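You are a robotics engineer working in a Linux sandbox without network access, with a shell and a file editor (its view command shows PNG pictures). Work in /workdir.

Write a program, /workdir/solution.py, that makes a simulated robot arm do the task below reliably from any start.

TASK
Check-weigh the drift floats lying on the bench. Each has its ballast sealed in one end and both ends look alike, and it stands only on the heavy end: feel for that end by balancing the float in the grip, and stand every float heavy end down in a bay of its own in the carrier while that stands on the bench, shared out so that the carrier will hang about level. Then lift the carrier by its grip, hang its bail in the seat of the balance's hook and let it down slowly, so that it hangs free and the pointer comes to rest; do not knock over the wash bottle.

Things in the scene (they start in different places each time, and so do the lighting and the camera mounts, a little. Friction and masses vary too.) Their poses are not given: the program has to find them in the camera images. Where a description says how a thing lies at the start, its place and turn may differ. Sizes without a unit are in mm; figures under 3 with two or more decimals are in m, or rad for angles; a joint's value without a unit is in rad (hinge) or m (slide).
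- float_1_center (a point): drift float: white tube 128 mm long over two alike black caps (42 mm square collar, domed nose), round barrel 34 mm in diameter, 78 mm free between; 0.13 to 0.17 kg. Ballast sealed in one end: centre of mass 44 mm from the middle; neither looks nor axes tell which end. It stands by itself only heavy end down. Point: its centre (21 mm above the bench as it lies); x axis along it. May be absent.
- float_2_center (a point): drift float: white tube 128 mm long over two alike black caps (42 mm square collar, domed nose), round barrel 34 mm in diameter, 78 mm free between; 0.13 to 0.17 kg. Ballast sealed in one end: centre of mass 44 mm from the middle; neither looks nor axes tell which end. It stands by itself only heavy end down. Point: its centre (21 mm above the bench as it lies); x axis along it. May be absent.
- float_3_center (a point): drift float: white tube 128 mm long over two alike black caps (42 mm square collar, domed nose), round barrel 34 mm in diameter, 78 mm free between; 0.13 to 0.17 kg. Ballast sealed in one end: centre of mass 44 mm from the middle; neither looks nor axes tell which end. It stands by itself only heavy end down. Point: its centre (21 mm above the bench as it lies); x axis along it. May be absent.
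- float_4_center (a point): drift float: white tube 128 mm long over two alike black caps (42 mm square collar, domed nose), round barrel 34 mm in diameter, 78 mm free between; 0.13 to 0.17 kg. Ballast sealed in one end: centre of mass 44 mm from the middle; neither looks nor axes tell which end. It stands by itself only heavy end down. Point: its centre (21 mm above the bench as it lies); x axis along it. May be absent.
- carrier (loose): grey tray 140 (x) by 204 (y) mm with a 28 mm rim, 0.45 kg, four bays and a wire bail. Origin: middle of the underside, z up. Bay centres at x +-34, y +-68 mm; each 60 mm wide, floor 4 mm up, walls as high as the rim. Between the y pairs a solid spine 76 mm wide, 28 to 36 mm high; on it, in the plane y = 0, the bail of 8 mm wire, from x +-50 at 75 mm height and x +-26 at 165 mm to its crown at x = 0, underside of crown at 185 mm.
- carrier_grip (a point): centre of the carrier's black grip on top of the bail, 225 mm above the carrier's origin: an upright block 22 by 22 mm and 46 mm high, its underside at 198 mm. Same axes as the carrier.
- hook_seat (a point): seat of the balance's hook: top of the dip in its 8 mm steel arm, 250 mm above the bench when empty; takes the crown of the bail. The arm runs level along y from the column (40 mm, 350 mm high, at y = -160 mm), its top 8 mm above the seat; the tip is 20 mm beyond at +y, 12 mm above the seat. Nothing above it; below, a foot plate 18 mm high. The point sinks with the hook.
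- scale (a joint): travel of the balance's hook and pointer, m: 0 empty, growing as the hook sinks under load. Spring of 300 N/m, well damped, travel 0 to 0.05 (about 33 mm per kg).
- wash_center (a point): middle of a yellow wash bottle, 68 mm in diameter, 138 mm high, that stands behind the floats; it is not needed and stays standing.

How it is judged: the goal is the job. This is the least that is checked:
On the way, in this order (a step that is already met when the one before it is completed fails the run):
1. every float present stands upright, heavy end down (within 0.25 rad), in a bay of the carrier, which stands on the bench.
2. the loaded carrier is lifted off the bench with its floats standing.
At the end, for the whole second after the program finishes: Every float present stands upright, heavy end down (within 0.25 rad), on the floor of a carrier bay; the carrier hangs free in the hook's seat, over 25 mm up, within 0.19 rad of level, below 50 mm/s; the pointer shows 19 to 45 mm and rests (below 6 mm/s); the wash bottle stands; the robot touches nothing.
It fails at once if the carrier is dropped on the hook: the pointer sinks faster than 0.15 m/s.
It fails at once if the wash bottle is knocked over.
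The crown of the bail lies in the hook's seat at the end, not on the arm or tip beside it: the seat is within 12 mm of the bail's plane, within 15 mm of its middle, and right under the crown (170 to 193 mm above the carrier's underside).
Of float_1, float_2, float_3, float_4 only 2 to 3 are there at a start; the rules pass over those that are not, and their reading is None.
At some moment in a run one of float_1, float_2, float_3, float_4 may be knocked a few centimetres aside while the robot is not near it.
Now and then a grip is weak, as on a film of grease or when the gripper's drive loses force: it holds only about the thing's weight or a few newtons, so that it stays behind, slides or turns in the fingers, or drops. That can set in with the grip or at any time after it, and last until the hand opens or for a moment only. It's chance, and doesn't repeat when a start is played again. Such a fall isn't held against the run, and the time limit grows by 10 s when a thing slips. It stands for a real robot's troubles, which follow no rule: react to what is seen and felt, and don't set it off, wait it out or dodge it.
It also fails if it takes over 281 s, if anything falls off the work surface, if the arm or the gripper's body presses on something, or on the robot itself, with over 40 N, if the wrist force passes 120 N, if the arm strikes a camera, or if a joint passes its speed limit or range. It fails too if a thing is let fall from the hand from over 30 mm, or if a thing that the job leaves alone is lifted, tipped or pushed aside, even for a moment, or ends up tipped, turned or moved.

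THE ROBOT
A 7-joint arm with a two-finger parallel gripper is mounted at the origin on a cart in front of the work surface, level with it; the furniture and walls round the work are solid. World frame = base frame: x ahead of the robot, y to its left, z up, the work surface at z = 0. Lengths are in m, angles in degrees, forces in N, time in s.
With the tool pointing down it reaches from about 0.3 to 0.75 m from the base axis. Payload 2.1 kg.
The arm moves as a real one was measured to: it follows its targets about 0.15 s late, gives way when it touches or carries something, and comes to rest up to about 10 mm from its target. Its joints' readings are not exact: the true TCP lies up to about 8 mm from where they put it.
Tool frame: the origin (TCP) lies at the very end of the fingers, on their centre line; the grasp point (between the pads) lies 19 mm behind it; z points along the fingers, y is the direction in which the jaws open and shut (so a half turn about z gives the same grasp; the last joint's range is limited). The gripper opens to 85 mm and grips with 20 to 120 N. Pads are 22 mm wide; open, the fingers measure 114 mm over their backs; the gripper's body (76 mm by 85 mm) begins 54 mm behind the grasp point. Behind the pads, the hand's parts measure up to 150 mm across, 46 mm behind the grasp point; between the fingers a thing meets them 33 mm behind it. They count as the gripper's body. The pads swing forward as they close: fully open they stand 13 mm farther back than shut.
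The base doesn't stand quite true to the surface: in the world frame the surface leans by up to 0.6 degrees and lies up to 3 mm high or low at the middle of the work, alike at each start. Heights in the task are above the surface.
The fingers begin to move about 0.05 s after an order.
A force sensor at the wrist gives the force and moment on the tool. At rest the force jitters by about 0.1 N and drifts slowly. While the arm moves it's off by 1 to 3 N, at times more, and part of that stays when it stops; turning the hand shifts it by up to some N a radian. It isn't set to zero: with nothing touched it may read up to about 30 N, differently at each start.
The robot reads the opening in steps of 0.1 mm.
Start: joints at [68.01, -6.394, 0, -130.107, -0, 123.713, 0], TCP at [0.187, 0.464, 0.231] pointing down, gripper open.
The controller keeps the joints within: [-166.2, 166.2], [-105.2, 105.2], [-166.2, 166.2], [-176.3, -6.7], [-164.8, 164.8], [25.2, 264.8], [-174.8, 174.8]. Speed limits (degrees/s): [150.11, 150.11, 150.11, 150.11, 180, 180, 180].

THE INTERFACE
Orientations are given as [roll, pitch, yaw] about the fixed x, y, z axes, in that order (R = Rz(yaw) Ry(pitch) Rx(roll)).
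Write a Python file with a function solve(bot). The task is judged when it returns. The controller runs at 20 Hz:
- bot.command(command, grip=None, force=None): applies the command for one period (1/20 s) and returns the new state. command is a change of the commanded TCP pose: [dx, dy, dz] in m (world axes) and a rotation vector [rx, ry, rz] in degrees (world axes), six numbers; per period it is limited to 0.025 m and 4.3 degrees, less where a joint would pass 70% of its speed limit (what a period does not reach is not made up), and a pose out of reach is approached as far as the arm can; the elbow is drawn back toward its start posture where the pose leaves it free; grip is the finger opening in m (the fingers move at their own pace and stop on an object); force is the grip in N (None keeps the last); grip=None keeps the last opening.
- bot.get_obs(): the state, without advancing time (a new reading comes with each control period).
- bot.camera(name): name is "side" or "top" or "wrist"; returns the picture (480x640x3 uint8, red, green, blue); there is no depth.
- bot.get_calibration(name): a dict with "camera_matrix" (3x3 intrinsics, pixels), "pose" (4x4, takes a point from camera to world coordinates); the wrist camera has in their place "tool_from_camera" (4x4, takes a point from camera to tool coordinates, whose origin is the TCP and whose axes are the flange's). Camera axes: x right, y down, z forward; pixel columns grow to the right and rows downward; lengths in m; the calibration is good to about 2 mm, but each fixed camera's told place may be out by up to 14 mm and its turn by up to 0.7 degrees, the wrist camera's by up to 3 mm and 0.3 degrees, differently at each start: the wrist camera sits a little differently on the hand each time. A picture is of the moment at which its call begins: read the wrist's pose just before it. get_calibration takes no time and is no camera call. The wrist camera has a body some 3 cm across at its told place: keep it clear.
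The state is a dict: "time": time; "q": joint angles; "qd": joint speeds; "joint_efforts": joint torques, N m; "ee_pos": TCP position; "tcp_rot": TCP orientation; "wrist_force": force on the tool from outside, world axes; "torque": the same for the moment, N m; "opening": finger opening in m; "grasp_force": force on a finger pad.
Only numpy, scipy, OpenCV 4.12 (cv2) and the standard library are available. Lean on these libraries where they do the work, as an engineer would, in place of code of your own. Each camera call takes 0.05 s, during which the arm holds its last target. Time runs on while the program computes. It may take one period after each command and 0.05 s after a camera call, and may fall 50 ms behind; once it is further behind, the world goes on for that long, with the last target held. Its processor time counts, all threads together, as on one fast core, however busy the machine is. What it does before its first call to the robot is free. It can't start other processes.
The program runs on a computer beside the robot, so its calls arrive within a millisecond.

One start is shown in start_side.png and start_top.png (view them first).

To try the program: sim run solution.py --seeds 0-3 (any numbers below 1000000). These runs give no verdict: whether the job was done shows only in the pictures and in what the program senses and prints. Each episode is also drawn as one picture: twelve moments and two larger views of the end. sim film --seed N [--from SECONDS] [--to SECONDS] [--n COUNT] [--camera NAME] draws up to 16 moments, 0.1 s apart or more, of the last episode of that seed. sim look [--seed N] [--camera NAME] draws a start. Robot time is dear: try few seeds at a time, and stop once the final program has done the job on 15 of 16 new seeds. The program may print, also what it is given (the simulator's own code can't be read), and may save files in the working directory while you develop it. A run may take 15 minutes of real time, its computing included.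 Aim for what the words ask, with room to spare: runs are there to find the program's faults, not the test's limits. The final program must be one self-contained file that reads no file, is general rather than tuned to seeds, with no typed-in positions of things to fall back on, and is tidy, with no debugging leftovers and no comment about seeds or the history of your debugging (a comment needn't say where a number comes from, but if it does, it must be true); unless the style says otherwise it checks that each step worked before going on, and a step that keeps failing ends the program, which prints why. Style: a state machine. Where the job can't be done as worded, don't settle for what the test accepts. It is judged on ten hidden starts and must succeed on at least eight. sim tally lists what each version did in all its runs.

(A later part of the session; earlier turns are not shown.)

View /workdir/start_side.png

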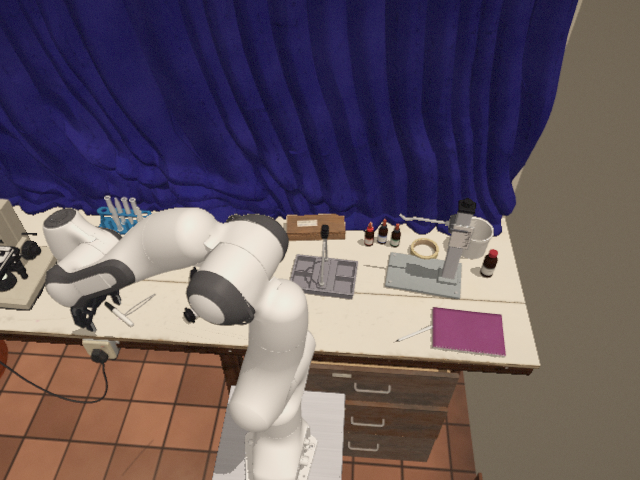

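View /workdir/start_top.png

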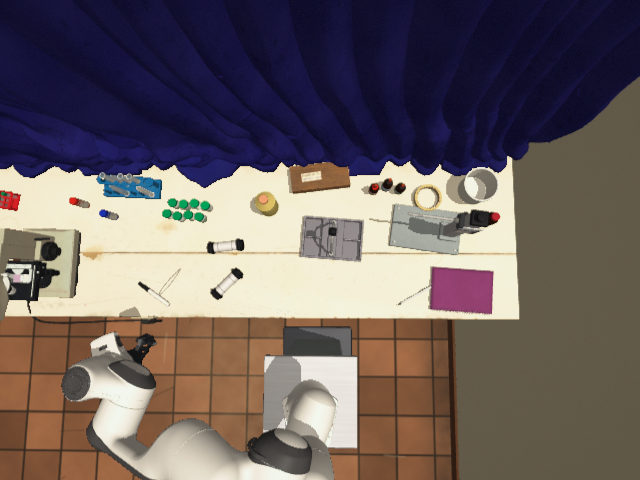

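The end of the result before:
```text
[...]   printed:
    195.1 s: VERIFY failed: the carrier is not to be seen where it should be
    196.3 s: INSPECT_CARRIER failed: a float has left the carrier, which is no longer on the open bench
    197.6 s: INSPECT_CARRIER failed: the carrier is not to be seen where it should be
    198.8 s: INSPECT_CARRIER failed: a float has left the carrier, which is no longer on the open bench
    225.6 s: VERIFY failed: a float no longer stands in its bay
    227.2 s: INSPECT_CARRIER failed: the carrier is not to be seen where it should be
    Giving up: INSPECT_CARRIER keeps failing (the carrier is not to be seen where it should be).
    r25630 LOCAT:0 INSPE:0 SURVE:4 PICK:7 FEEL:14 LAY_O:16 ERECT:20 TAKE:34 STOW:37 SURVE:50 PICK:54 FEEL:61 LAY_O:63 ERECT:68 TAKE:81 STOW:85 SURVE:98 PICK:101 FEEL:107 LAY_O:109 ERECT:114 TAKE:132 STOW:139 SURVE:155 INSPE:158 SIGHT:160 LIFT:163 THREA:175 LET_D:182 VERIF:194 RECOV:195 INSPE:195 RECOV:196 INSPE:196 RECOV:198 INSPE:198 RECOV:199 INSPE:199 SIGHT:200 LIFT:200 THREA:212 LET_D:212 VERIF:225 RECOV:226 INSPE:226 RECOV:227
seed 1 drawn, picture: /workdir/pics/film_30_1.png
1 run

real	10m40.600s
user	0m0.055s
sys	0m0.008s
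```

```bash
cd /workdir; python3 dev/show.py r25630 f 0 55; cp dev/m.png dev/m2.png;  python3 dev/show.py r25630 f 150 230; ls -l --time-style=full-iso dev/traced.py dev/runs pics/film_30_1.png
```

View /workdir/dev/m2.png

View /workdir/dev/m.png

View /workdir/pics/film_30_1.png

```text
0 0.0 LOCATE find_grey_slab [ 0.5964 -0.0646  0.     19.779   0.      0.    ] d [-2.6 -1.6  0.  -1.2  0.   0. ] 0.57
0 0.0 LOCATE find_grey_slab [ 0.5772 -0.2905  0.25   -3.8772  0.      0.    ] d [ 0.5 -2.4  0.  -0.9  0.   0. ] 0.67
1 4.1 INSPECT_CARRIER find_carrier [ 0.6186 -0.096   0.0074 18.723   0.      0.    ] d [-1.   2.4  7.4 -0.3  0.   0. ] 0.6
2 5.9 SURVEY find_floats [ 0.4399  0.2753  0.0208 82.6707 90.      0.    ] d [-1.6  1.7 -7.7  0.7  0.   0. ] 0.56
2 5.9 SURVEY find_floats [  0.5229   0.3474   0.0199 -61.304   90.       0.    ] d [-0.1  2.1 -8.5 -0.2  0.   0. ] 0.56
2 5.9 SURVEY find_floats [ 0.7609 -0.1231  0.071  -1.6499  0.      0.    ] d [ 0.3 -0.7 -0.5  1.5  0.   0. ] 0.34
3 7.4 SURVEY find_floats [ 0.4316  0.1025  0.0242  4.4312 90.      0.    ] d [ 0.6 -1.3 -4.2  1.1  0.   0. ] 0.53
3 7.4 SURVEY find_floats [ 0.44    0.2731  0.0232 82.6614 90.      0.    ] d [ 0.3  1.  -5.3  0.7  0.   0. ] 0.53
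3 7.4 SURVEY find_floats [  0.524    0.3456   0.023  -60.7459  90.       0.    ] d [ 0.5  1.8 -5.5  1.2  0.   0. ] 0.5
4 10.2 PICK sight_float [ 0.4301  0.1066  0.0234  5.3762 90.      0.    ] d [ 0.3 -0.1 -0.8 -0.5  0.   0. ] 0.59
5 13.9 PICK __init__ [ 0.4296  0.1049  0.0214  5.3363 90.      0.    ] d [-0.5 -1.7 -2.  -0.   0.   0. ] 0.48
6 15.6 FEEL check [ 0.4287  0.105   0.0209  5.3363 88.1283  0.    ] d [-0.9  0.  -0.6  0.  -1.9  0. ] 0.48
7 17.2 LAY_OUT check [ 0.4288  0.1049  0.0208  5.3363 87.9723  0.    ] d [-0.8 -0.1 -0.6  0.  -2.   0. ] 0.52
8 22.4 ERECT sight_float [  0.4242   0.0882   0.019  -69.8661  90.       0.    ] d [-0.8  2.  -4.1  0.1  0.   0. ] 0.58
9 25.6 ERECT __init__ [  0.4224   0.0889   0.0191 -69.5922  90.       0.    ] d [-1.8  0.7  0.1  0.3  0.   0. ] 0.6
10 29.4 ERECT check [  0.4223   0.0895   0.0167 -69.5922  88.4772   0.    ] d [-0.1  0.6 -2.4  0.  -1.5  0. ] 0.64
11 34.8 TAKE sight_float [  0.4219   0.0751   0.0617 -71.0464   0.       0.    ] d [ 0.7 -1.5 -4.9  0.3  0.   0. ] 0.65
12 37.3 TAKE __init__ [  0.4221   0.0776   0.0621 -72.137    0.       0.    ] d [ 0.2  2.5  0.4 -1.1  0.   0. ] 0.57
13 42.6 STOW stow [ 0.6182 -0.0893  0.0054 18.9396  0.      0.    ] d [-0.4  0.3 -2.   0.2  0.   0. ] 0.66
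14 49.4 STOW float_in_bay [ 0.606  -0.1672  0.073  19.1236  0.      0.    ] d [ 0.2 -0.8 -0.4  0.2  0.   0. ] 0.54
15 52.9 SURVEY find_floats [  0.5234   0.3473   0.0198 -61.3602  90.       0.    ] d [-0.8  2.  -8.6 -0.2  0.   0. ] 0.55
15 52.9 SURVEY find_floats [ 0.7624 -0.1166  0.072   0.5213  0.      0.    ] d [-0.7  0.3  0.5  0.3  0.   0. ] 0.31
16 54.4 SURVEY find_floats [ 0.4093  0.3223  0.0223 63.8588 90.      0.    ] d [ 0.8  2.  -6.2  0.4  0.   0. ] 0.53
16 54.4 SURVEY find_floats [  0.5245   0.346    0.023  -60.89    90.       0.    ] d [ 1.2  1.2 -5.5  1.7  0.   0. ] 0.51
40 153.9 STOW float_in_bay [ 0.5584 -0.0452  0.0696 20.2921  0.      0.    ] d [ 0.8 -0.9 -3.7  1.3  0.   0. ] 0.56
43 160.4 INSPECT_CARRIER find_carrier [ 0.6153 -0.0992  0.0066 18.8846  0.      0.    ] d [-0.1 -0.3 -0.8 -0.1  0.   0. ] 0.46
43 160.4 INSPECT_CARRIER float_in_bay [ 0.6026 -0.1774  0.0661 18.8475  0.      0.    ] d [ 0.5 -2.6 -8.6 -0.   0.   0. ] 0.64
43 160.4 INSPECT_CARRIER float_in_bay [ 0.5594 -0.0456  0.0744 20.228   0.      0.    ] d [-0.7  0.6 -0.2 -1.   0.   0. ] 0.48
43 160.4 INSPECT_CARRIER float_in_bay [ 0.6613 -0.1409  0.0744 19.2515  0.      0.    ] d [ 0.1 -0.  -0.2 -2.1  0.   0. ] 0.22
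43 160.4 INSPECT_CARRIER float_in_bay [ 0.6273 -0.0241  0.0717 18.8559  0.      0.    ] d [-0.1  0.5 -3.  -0.   0.   0. ] 0.49
44 162.3 SIGHT_HOOK sight_hook [ 0.5875 -0.3259  0.2568 -4.6099  0.0669 -0.0626] d [ 0.3 -0.4 -0.7  0.   0.1 -0.1] 0.55
44 162.3 SIGHT_HOOK sight_hook [ 0.5879 -0.3231  0.2589 -4.9068  0.0669 -0.0626] d [ 0.4  2.8  2.1 -0.3  0.   0. ] 0.53
45 163.3 SIGHT_HOOK sight_hook [ 0.5875 -0.3259  0.2568 -4.6099  0.0669 -0.0626] d [ 0.3 -0.4 -0.7  0.   0.1 -0.1] 0.55
45 163.3 SIGHT_HOOK sight_hook [ 0.5879 -0.3231  0.2589 -4.9068  0.0669 -0.0626] d [ 0.4  2.8  2.1 -0.3  0.   0. ] 0.53
46 167.2 LIFT lift [ 0.6136 -0.0978 -0.0033 18.8846  0.      0.    ] d [ 1.5 -1.7 -9.9  0.   0.   0. ] 0.41
47 172.3 LIFT __init__ [ 0.6131 -0.0971  0.0068 20.7577  0.      0.    ] d [-2.2  2.1  0.1  1.9  0.   0. ] 0.36
48 174.8 LIFT check [ 0.6139 -0.0975  0.0063 20.7577  0.8175  0.    ] d [ 0.8 -0.4 -0.4  0.   0.8  0. ] 0.42
49 180.2 THREAD check [ 0.614  -0.0971  0.0061 20.7577  0.4395  0.    ] d [ 0.8 -0.  -0.7  0.   0.4  0. ] 0.36
50 195.1 VERIFY find_carrier [ 0.6018 -0.3372  0.008  -6.534  -6.3626 -2.599 ] d [ 1.8 -0.1  0.6  0.8 -6.4 -2.6] 0.3
50 195.1 VERIFY find_carrier [  0.5962  -0.3383   0.024   -8.8251  -0.1766 -12.0348] d [-0.  -0.4  4.6  0.1 -0.2 -5. ] 0.33
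50 195.1 VERIFY find_carrier [ 0.5918 -0.3272  0.0433 -3.8801 -3.1033 -6.699 ] d [ 0.3  0.1 -1.1  0.3 -3.1 -2.8] 0.35
51 196.3 INSPECT_CARRIER find_carrier [ 0.6015 -0.3486  0.0074 -2.5372 -5.1981 -0.7246] d [ 2.  -0.5 -0.1  0.8 -5.2 -0.7] 0.32
51 196.3 INSPECT_CARRIER find_carrier [ 0.5828 -0.3445  0.0165 -2.0784 -4.4468 -6.2182] d [ 2.5  0.8 -3.  -1.  -4.4  0.8] 0.31
51 196.3 INSPECT_CARRIER find_carrier [ 0.5878 -0.3273  0.0474 -3.8751 -0.1824 -3.0034] d [-0.4 -0.1  2.9  0.3 -0.2  0.9] 0.39
51 196.3 INSPECT_CARRIER float_in_bay [ 0.5442 -0.3929  0.1063 -5.8309 -0.1824 -3.0034] d [ -2.3  -3.8 -12.4   0.2   0.    0. ] 0.38
51 196.3 INSPECT_CARRIER float_in_bay [ 0.5578 -0.2673  0.1115  5.7329 -0.1824 -3.0034] d [ 0.3  0.8 -0.1  1.   0.   0. ] 0.3
51 196.3 INSPECT_CARRIER float_in_bay [ 0.616  -0.3886  0.1188 -3.853  -0.1824 -3.0034] d [-0.3 -0.2 -0.2  0.   0.   0. ] 0.26
51 196.3 INSPECT_CARRIER float_in_bay [ 0.6264 -0.2727  0.1042 -1.8806 -0.1824 -3.0034] d [ 0.   0.1 -7.6 -2.3  0.   0. ] 0.29
52 197.6 INSPECT_CARRIER find_carrier [ 0.6002 -0.3409  0.0051 -4.5769  0.3122  2.5172] d [-0.2  0.2 -2.3  0.1  0.3  2.5] 0.33
52 197.6 INSPECT_CARRIER find_carrier [ 0.5814 -0.3431  0.0232 -2.5384  4.249  -7.2881] d [-1.9 -0.1  3.7 -1.   4.2 -0.3] 0.33
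52 197.6 INSPECT_CARRIER find_carrier [ 0.5964 -0.3407  0.042  -3.0692 -2.6618 -2.1855] d [ 0.8 -1.2 -2.4 -0.  -2.7 -2.2] 0.38
53 198.8 INSPECT_CARRIER find_carrier [ 0.6035 -0.3416  0.0066 -2.4097 -4.7828  0.8152] d [ 1.9  0.7 -0.8  0.7 -4.8  0.8] 0.34
53 198.8 INSPECT_CARRIER find_carrier [ 0.587  -0.3449  0.0237  0.4079 -2.3933 -4.2698] d [ 1.5  0.4  4.3  0.4 -2.4  2.7] 0.32
53 198.8 INSPECT_CARRIER find_carrier [ 0.5883 -0.3408  0.0431 -4.3445  0.4908 -3.5123] d [ 0.3 -0.2 -1.4 -1.2  0.5 -3.5] 0.4
53 198.8 INSPECT_CARRIER float_in_bay [ 0.5438 -0.3928  0.107  -5.5128  0.4908 -3.5123] d [-0.7 -2.2 -8.4 -1.2  0.   0. ] 0.42
53 198.8 INSPECT_CARRIER float_in_bay [ 0.5542 -0.256   0.0944 -4.8147  0.4908 -3.5123] d [ -0.6   2.1 -12.6  -0.5   0.    0. ] 0.43
53 198.8 INSPECT_CARRIER float_in_bay [ 0.6181 -0.393   0.1075 -3.5838  0.4908 -3.5123] d [ 1.  -2.8 -7.3 -1.4  0.   0. ] 0.25
53 198.8 INSPECT_CARRIER float_in_bay [ 0.6281 -0.2613  0.0953 -1.6276  0.4908 -3.5123] d [  0.8   1.1 -11.1  -3.9   0.    0. ] 0.36
54 200.1 INSPECT_CARRIER find_carrier [ 0.5941 -0.3471  0.0082 -1.3445 -2.7971 -1.4702] d [ 1.2 -0.5  0.8  0.6 -2.8 -1.5] 0.31
54 200.1 INSPECT_CARRIER find_carrier [ 0.5897 -0.3436  0.0206 -2.3004 -0.7816 -7.6156] d [ 0.3 -0.6  1.1  0.5 -0.8 -0.6] 0.35
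54 200.1 INSPECT_CARRIER find_carrier [ 0.5919 -0.3403  0.0406 -5.5916 -0.4914 -2.6308] d [ 0.3 -0.6 -3.8 -0.5 -0.5 -1.2] 0.39
54 200.1 INSPECT_CARRIER float_in_bay [ 0.5449 -0.3912  0.1097 -4.8229 -0.4914 -2.6308] d [ 0.4 -0.  -1.7  0.8  0.   0. ] 0.39
54 200.1 INSPECT_CARRIER float_in_bay [ 0.5552 -0.2552  0.0938 -5.0539 -0.4914 -2.6308] d [ -0.9   2.7 -11.3  -3.9   0.    0. ] 0.39
54 200.1 INSPECT_CARRIER float_in_bay [ 0.6167 -0.3928  0.1124 -3.726  -0.4914 -2.6308] d [-0.3  0.4  0.5 -0.4  0.   0. ] 0.25
54 200.1 INSPECT_CARRIER float_in_bay [ 0.6294 -0.2603  0.0945 -1.0644 -0.4914 -2.6308] d [  1.9   1.5 -11.2   0.1   0.    0. ] 0.38
55 203.4 LIFT lift [ 0.5869 -0.3291  0.035  -5.5916 -0.4914 -2.6308] d [ 0.3 -2.5 -5.6  0.   0.   0. ] 0.42
56 208.5 LIFT __init__ [ 0.591  -0.3401  0.0403 -4.795  -0.4914 -2.6308] d [-0.9  0.3 -0.3  0.8  0.   0. ] 0.17
57 211.7 LIFT check [ 0.5903 -0.339   0.0419 -4.795  -0.9537 -2.6308] d [-0.7  1.1  1.7  0.  -0.5  0. ] 0.21
58 225.6 VERIFY find_carrier [ 0.5982 -0.3508  0.0072 -3.4252  4.8774  0.5602] d [-1.9 -0.3 -0.2 -0.1  4.9  0.6] 0.34
58 225.6 VERIFY find_carrier [ 0.6025 -0.3529  0.0155 -1.5736 -6.8507 -6.9599] d [ 2.7 -0.8 -4.   1.7 -6.9  0. ] 0.39
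58 225.6 VERIFY find_carrier [ 0.5905 -0.3485  0.0425 -4.8304  1.2291 -5.0619] d [-1.1  0.1 -1.9  0.1  1.2  1. ] 0.4
58 225.6 VERIFY float_in_bay [ 0.5449 -0.3987  0.1058  4.4053  1.2291 -5.0619] d [ -1.3  -4.1 -11.2   2.3   0.    0. ] 0.37
58 225.6 VERIFY float_in_bay [ 0.5568 -0.2695  0.1039 10.0113  1.2291 -5.0619] d [-0.6 -0.1 -1.1 -1.1  0.   0. ] 0.35
58 225.6 VERIFY float_in_bay [ 0.6182 -0.3979  0.1142 -3.0238  1.2291 -5.0619] d [ 0.4 -0.4 -1.3 -0.5  0.   0. ] 0.26
58 225.6 VERIFY float_in_bay [ 0.6289 -0.2625  0.096  -0.0985  1.2291 -5.0619] d [ 0.8  1.2 -7.5 -2.2  0.   0. ] 0.37
59 227.2 INSPECT_CARRIER find_carrier [ 0.596  -0.3479  0.0042 -1.8205 -0.5499 -3.04  ] d [-0.2 -0.6 -3.3 -0.1 -0.5 -3. ] 0.32
59 227.2 INSPECT_CARRIER find_carrier [ 0.5917 -0.3501  0.0184 -1.7797 -0.9883 -7.8508] d [ 1.2 -0.4 -1.  -0.  -1.  -0.9] 0.34
59 227.2 INSPECT_CARRIER find_carrier [ 0.5954 -0.3485  0.0418 -1.9699 -2.238  -4.397 ] d [ 0.6  0.  -2.7 -0.2 -2.2 -2.6] 0.37
-rw-r--r-- 1 agent agent  57700 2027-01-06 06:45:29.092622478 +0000 dev/traced.py
-rw-r--r-- 1 agent agent 716758 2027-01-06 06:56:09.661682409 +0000 pics/film_30_1.png

dev/runs:
total 57188
-rw-r--r-- 1 agent agent 58559463 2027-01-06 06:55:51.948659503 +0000 r25630.pk
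```

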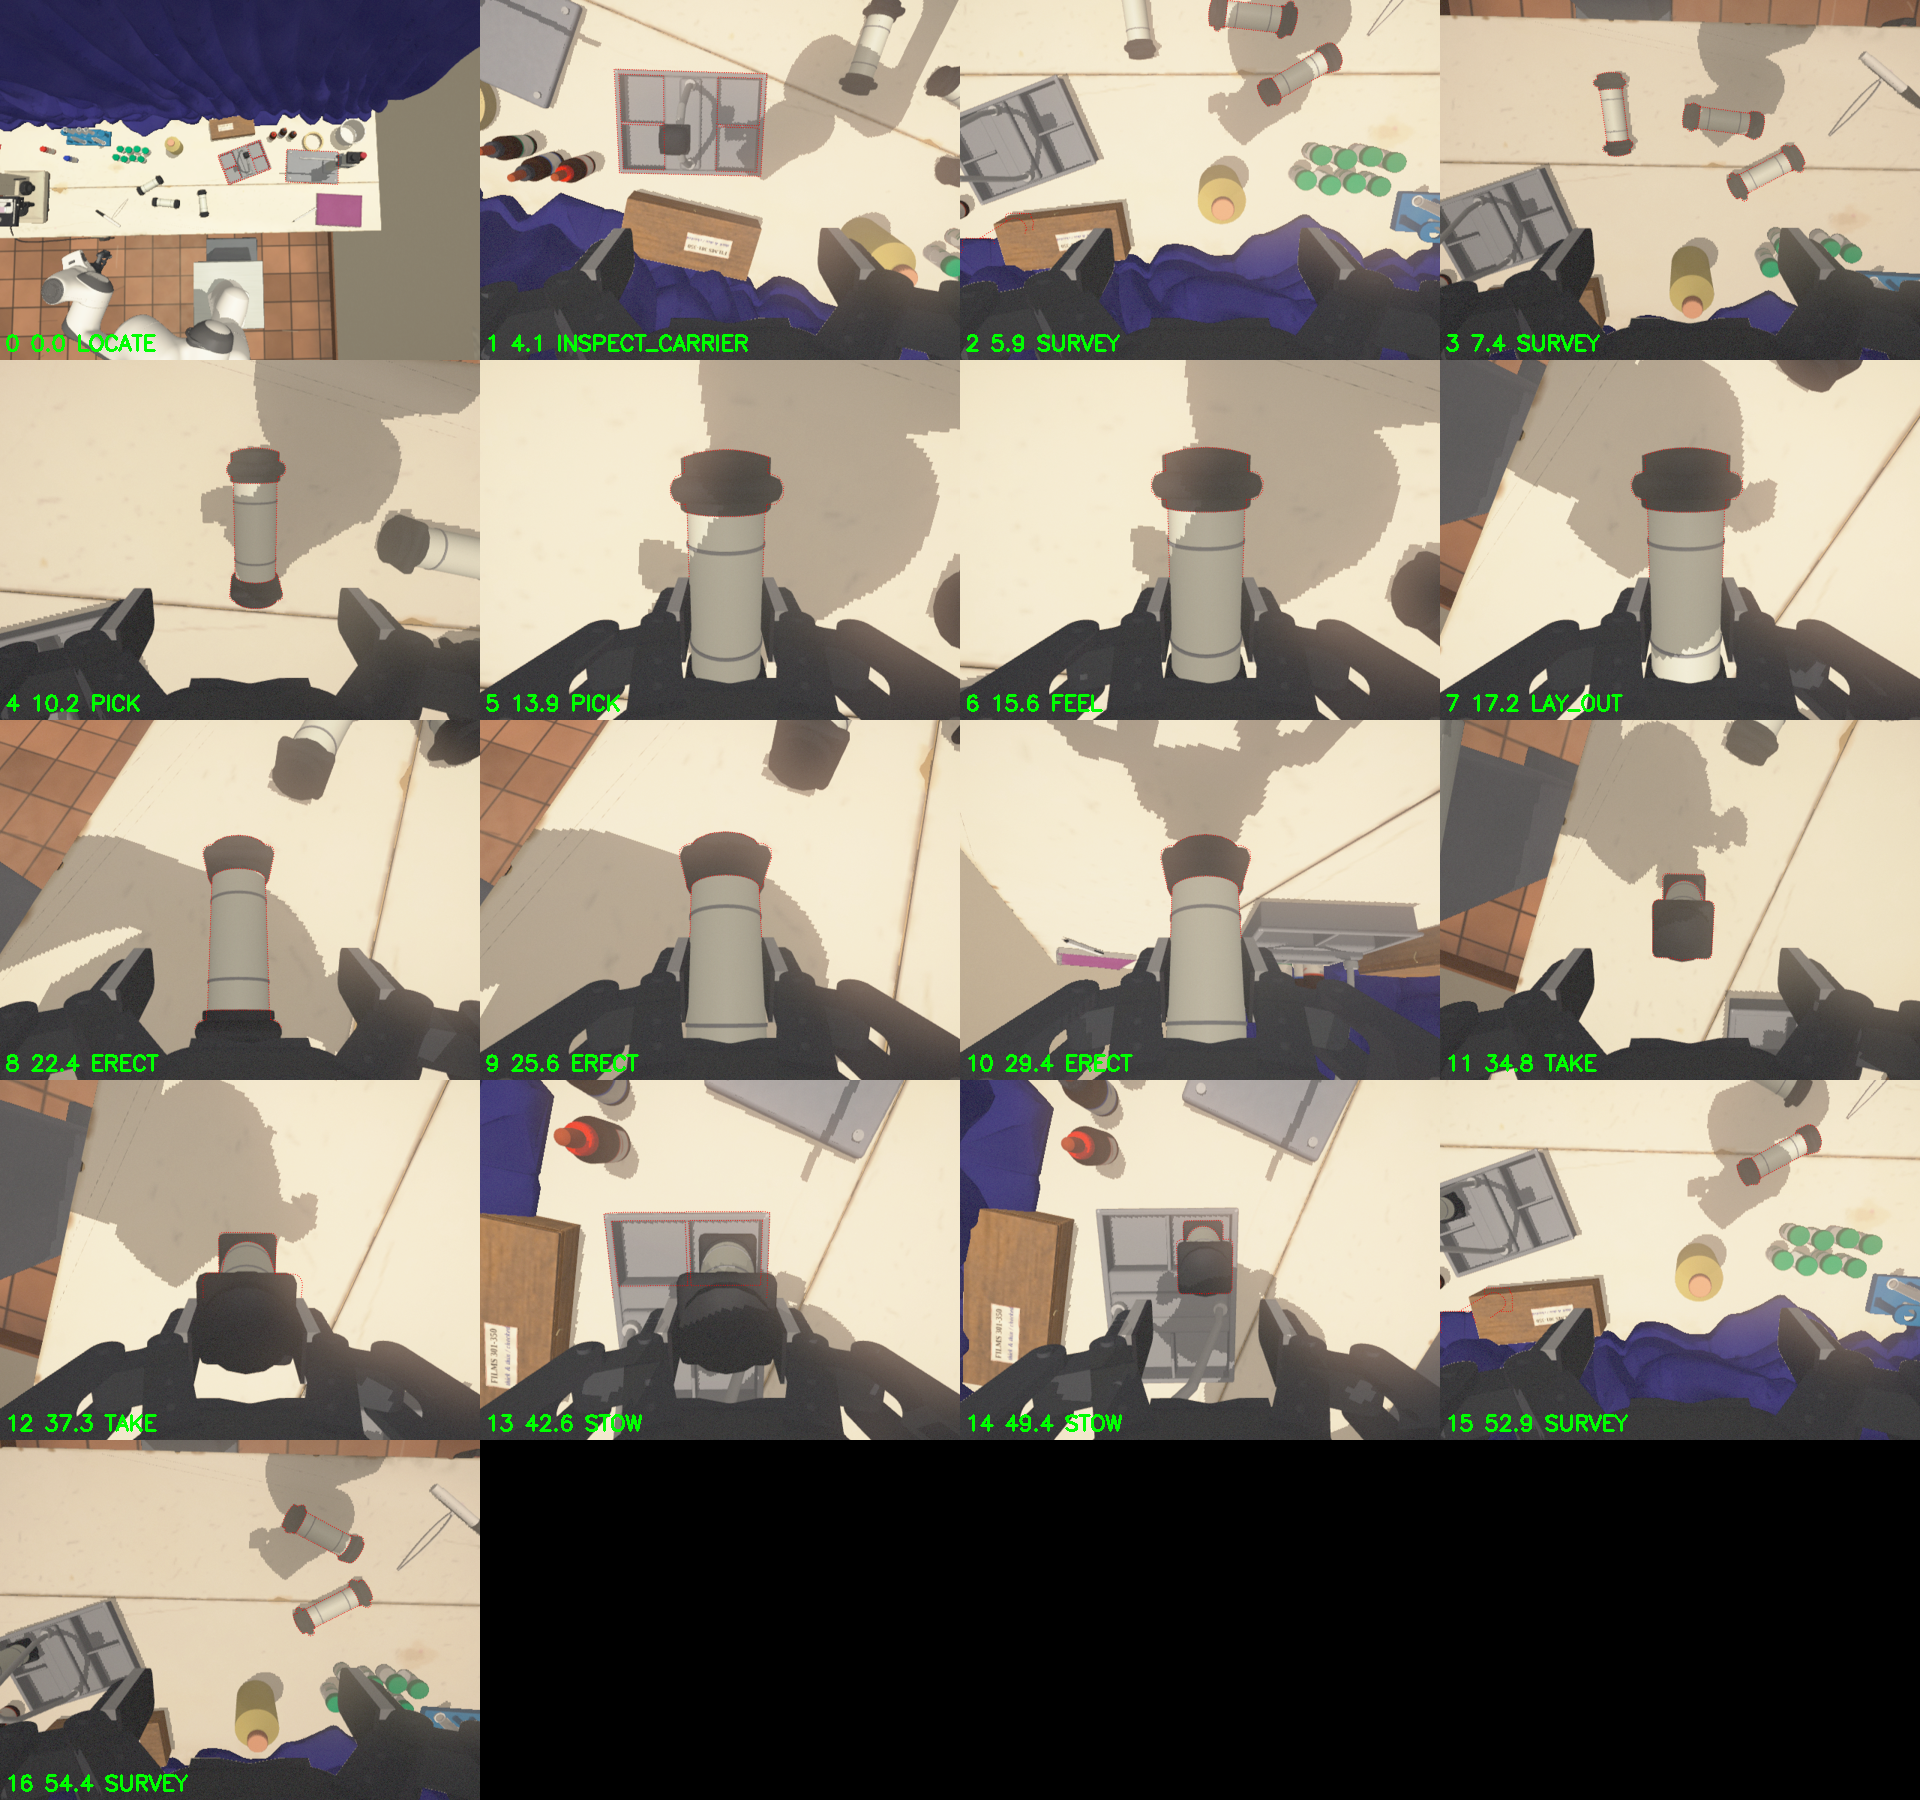

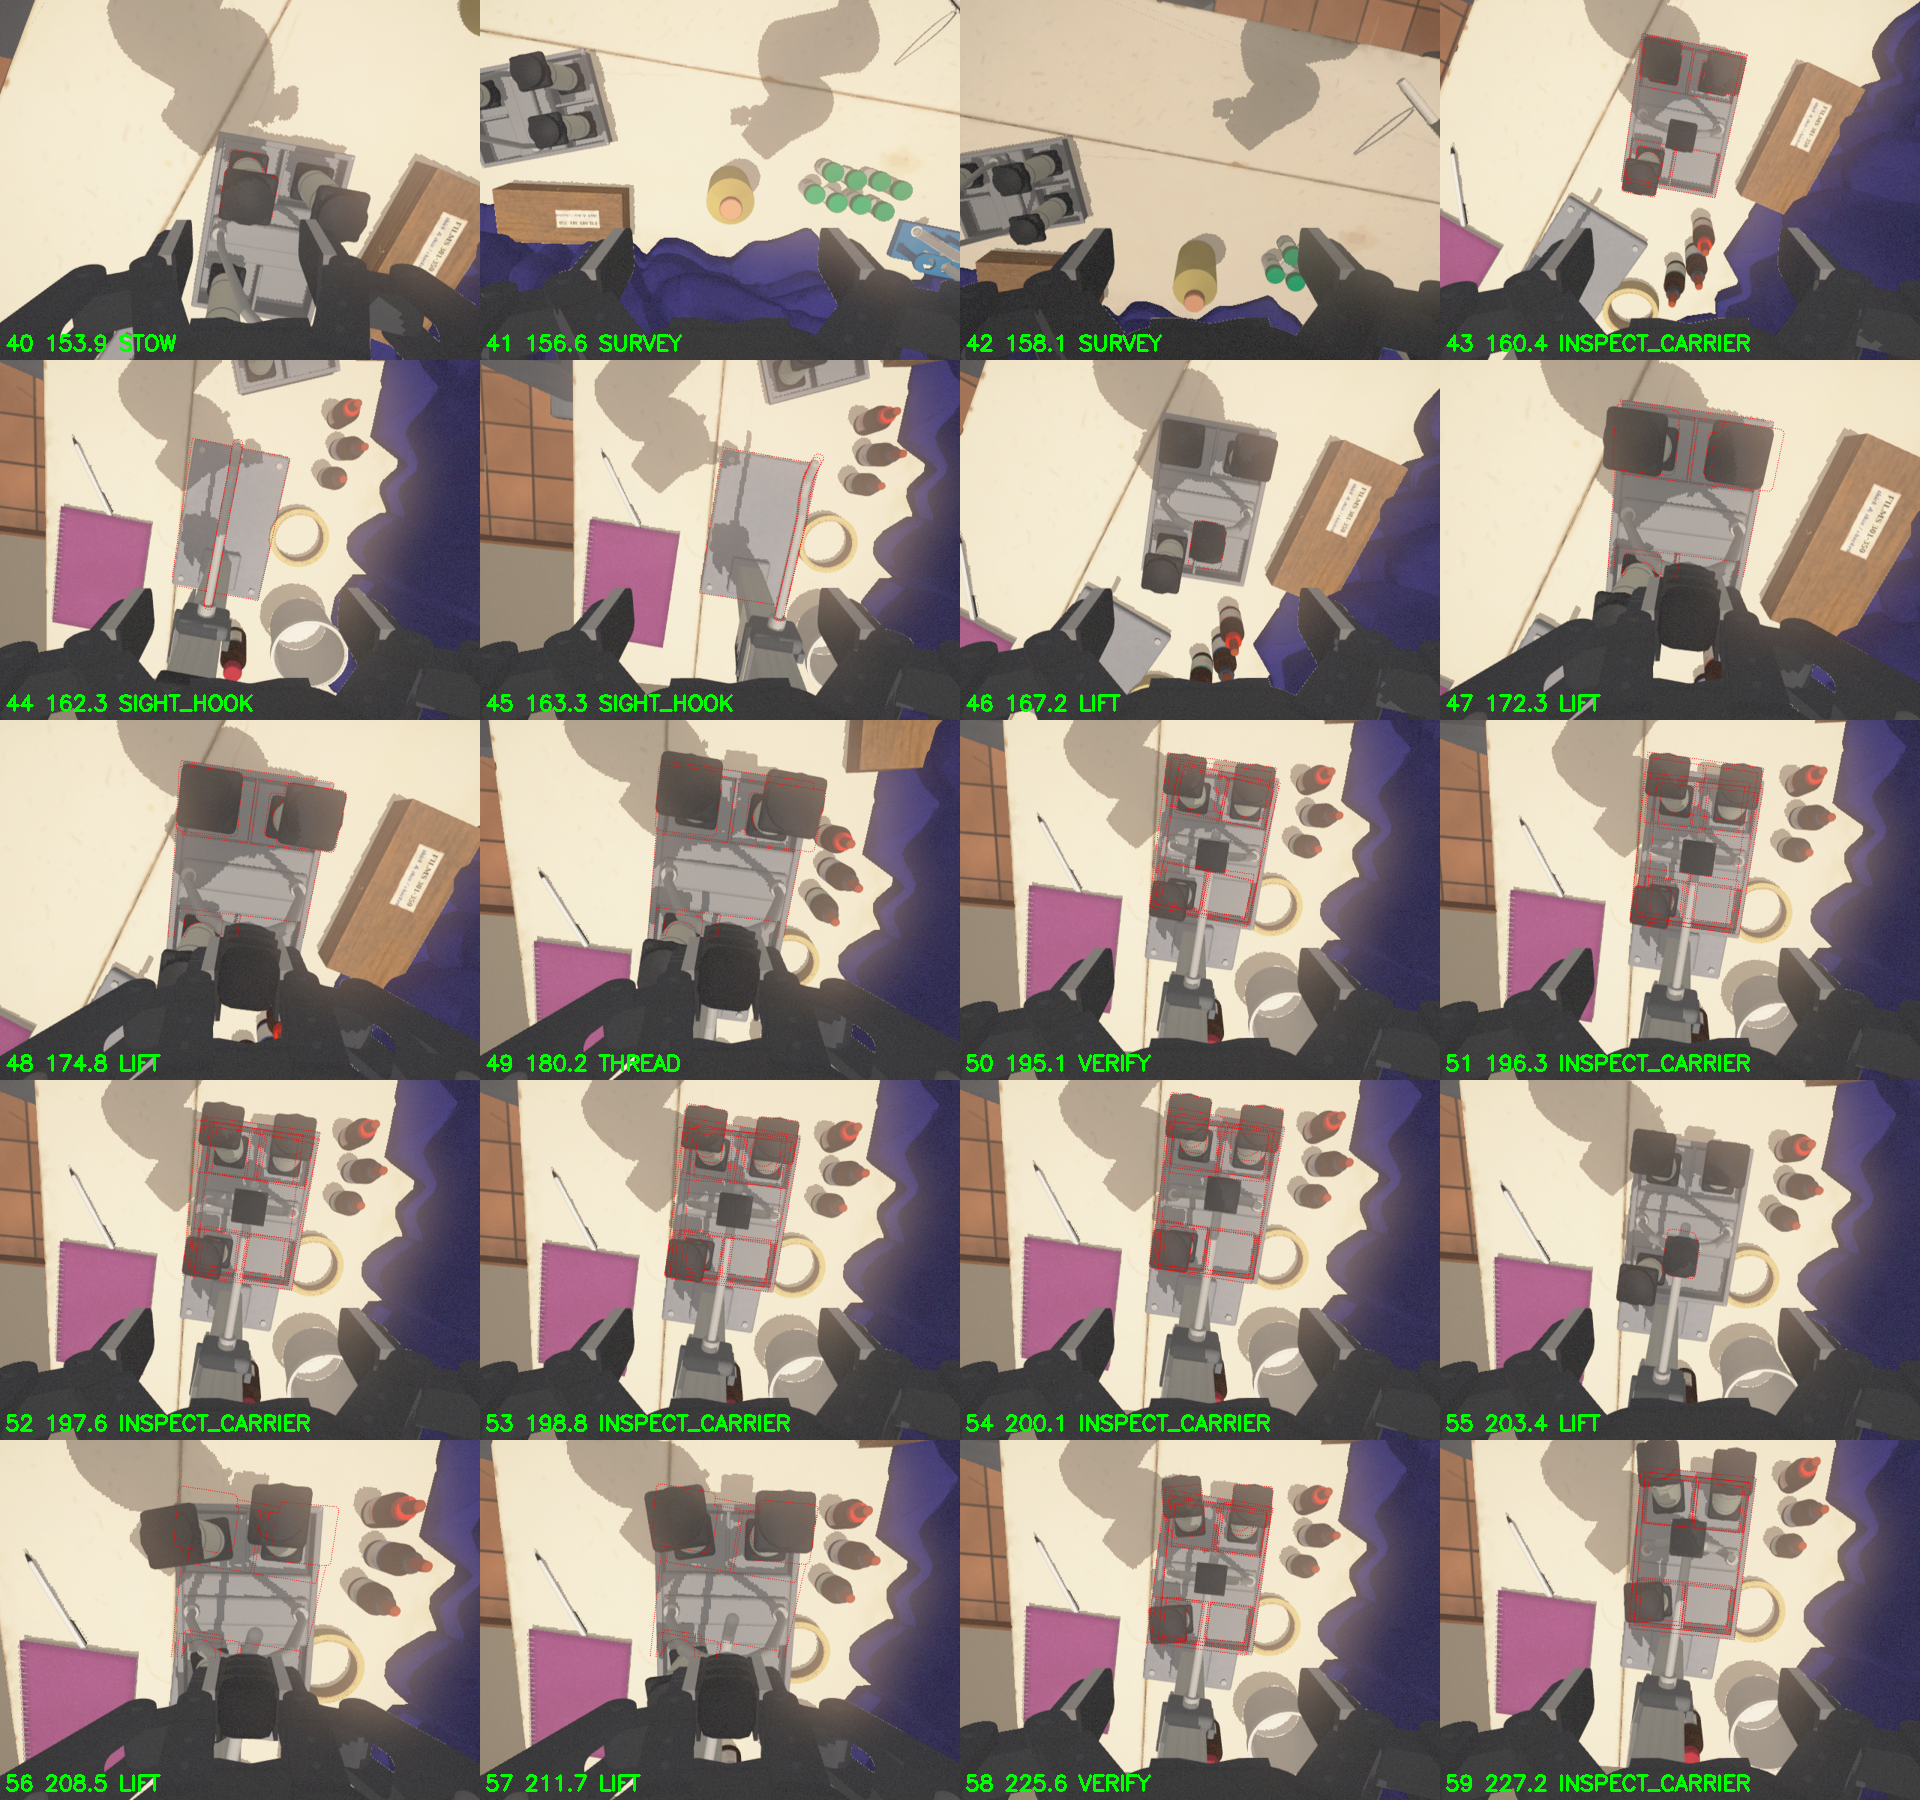

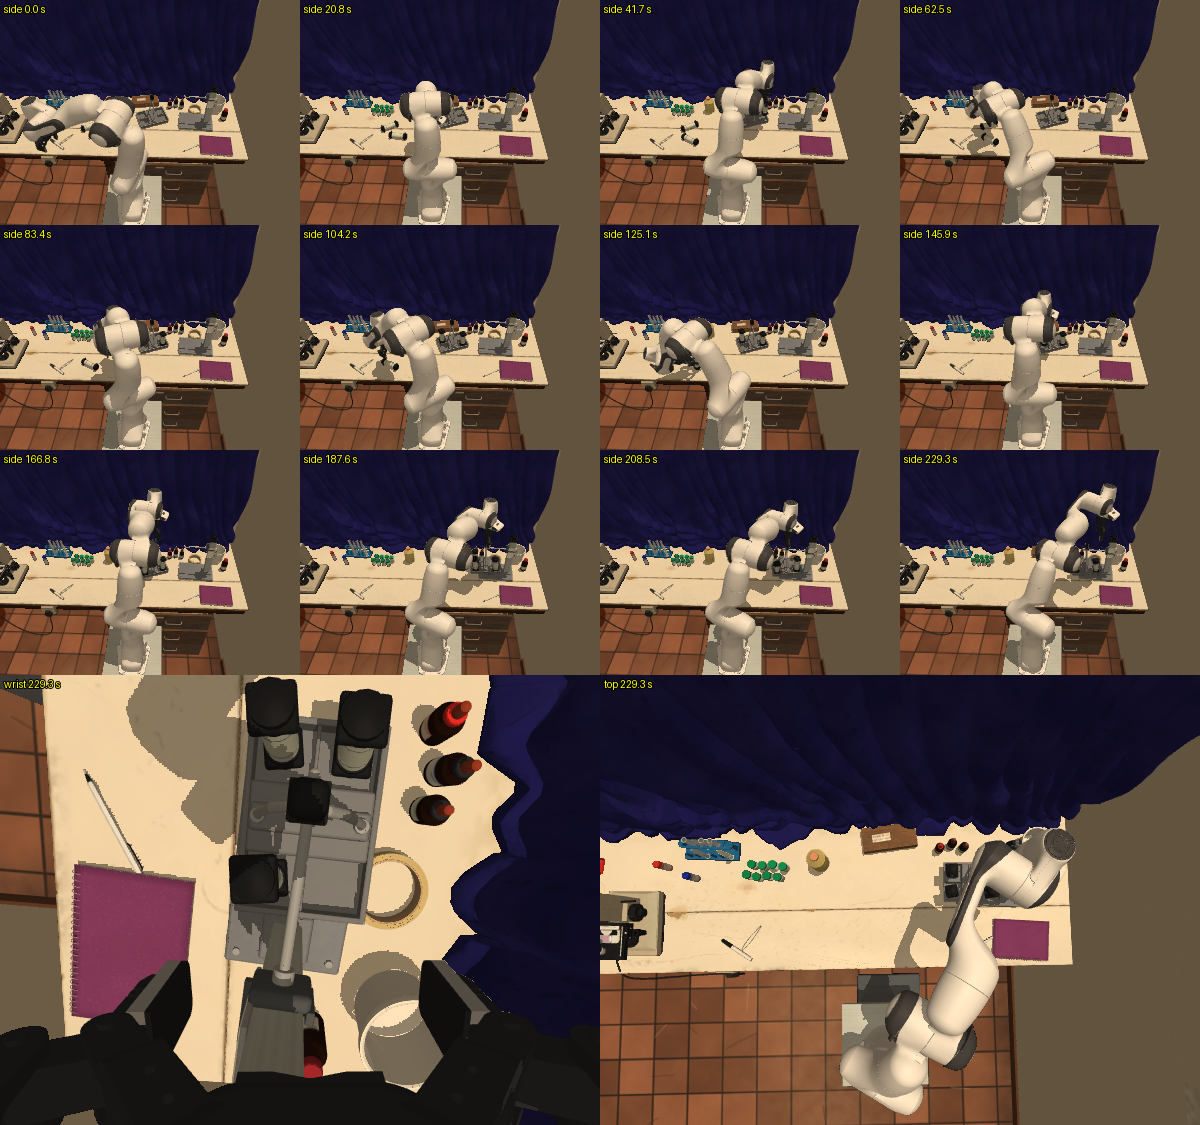

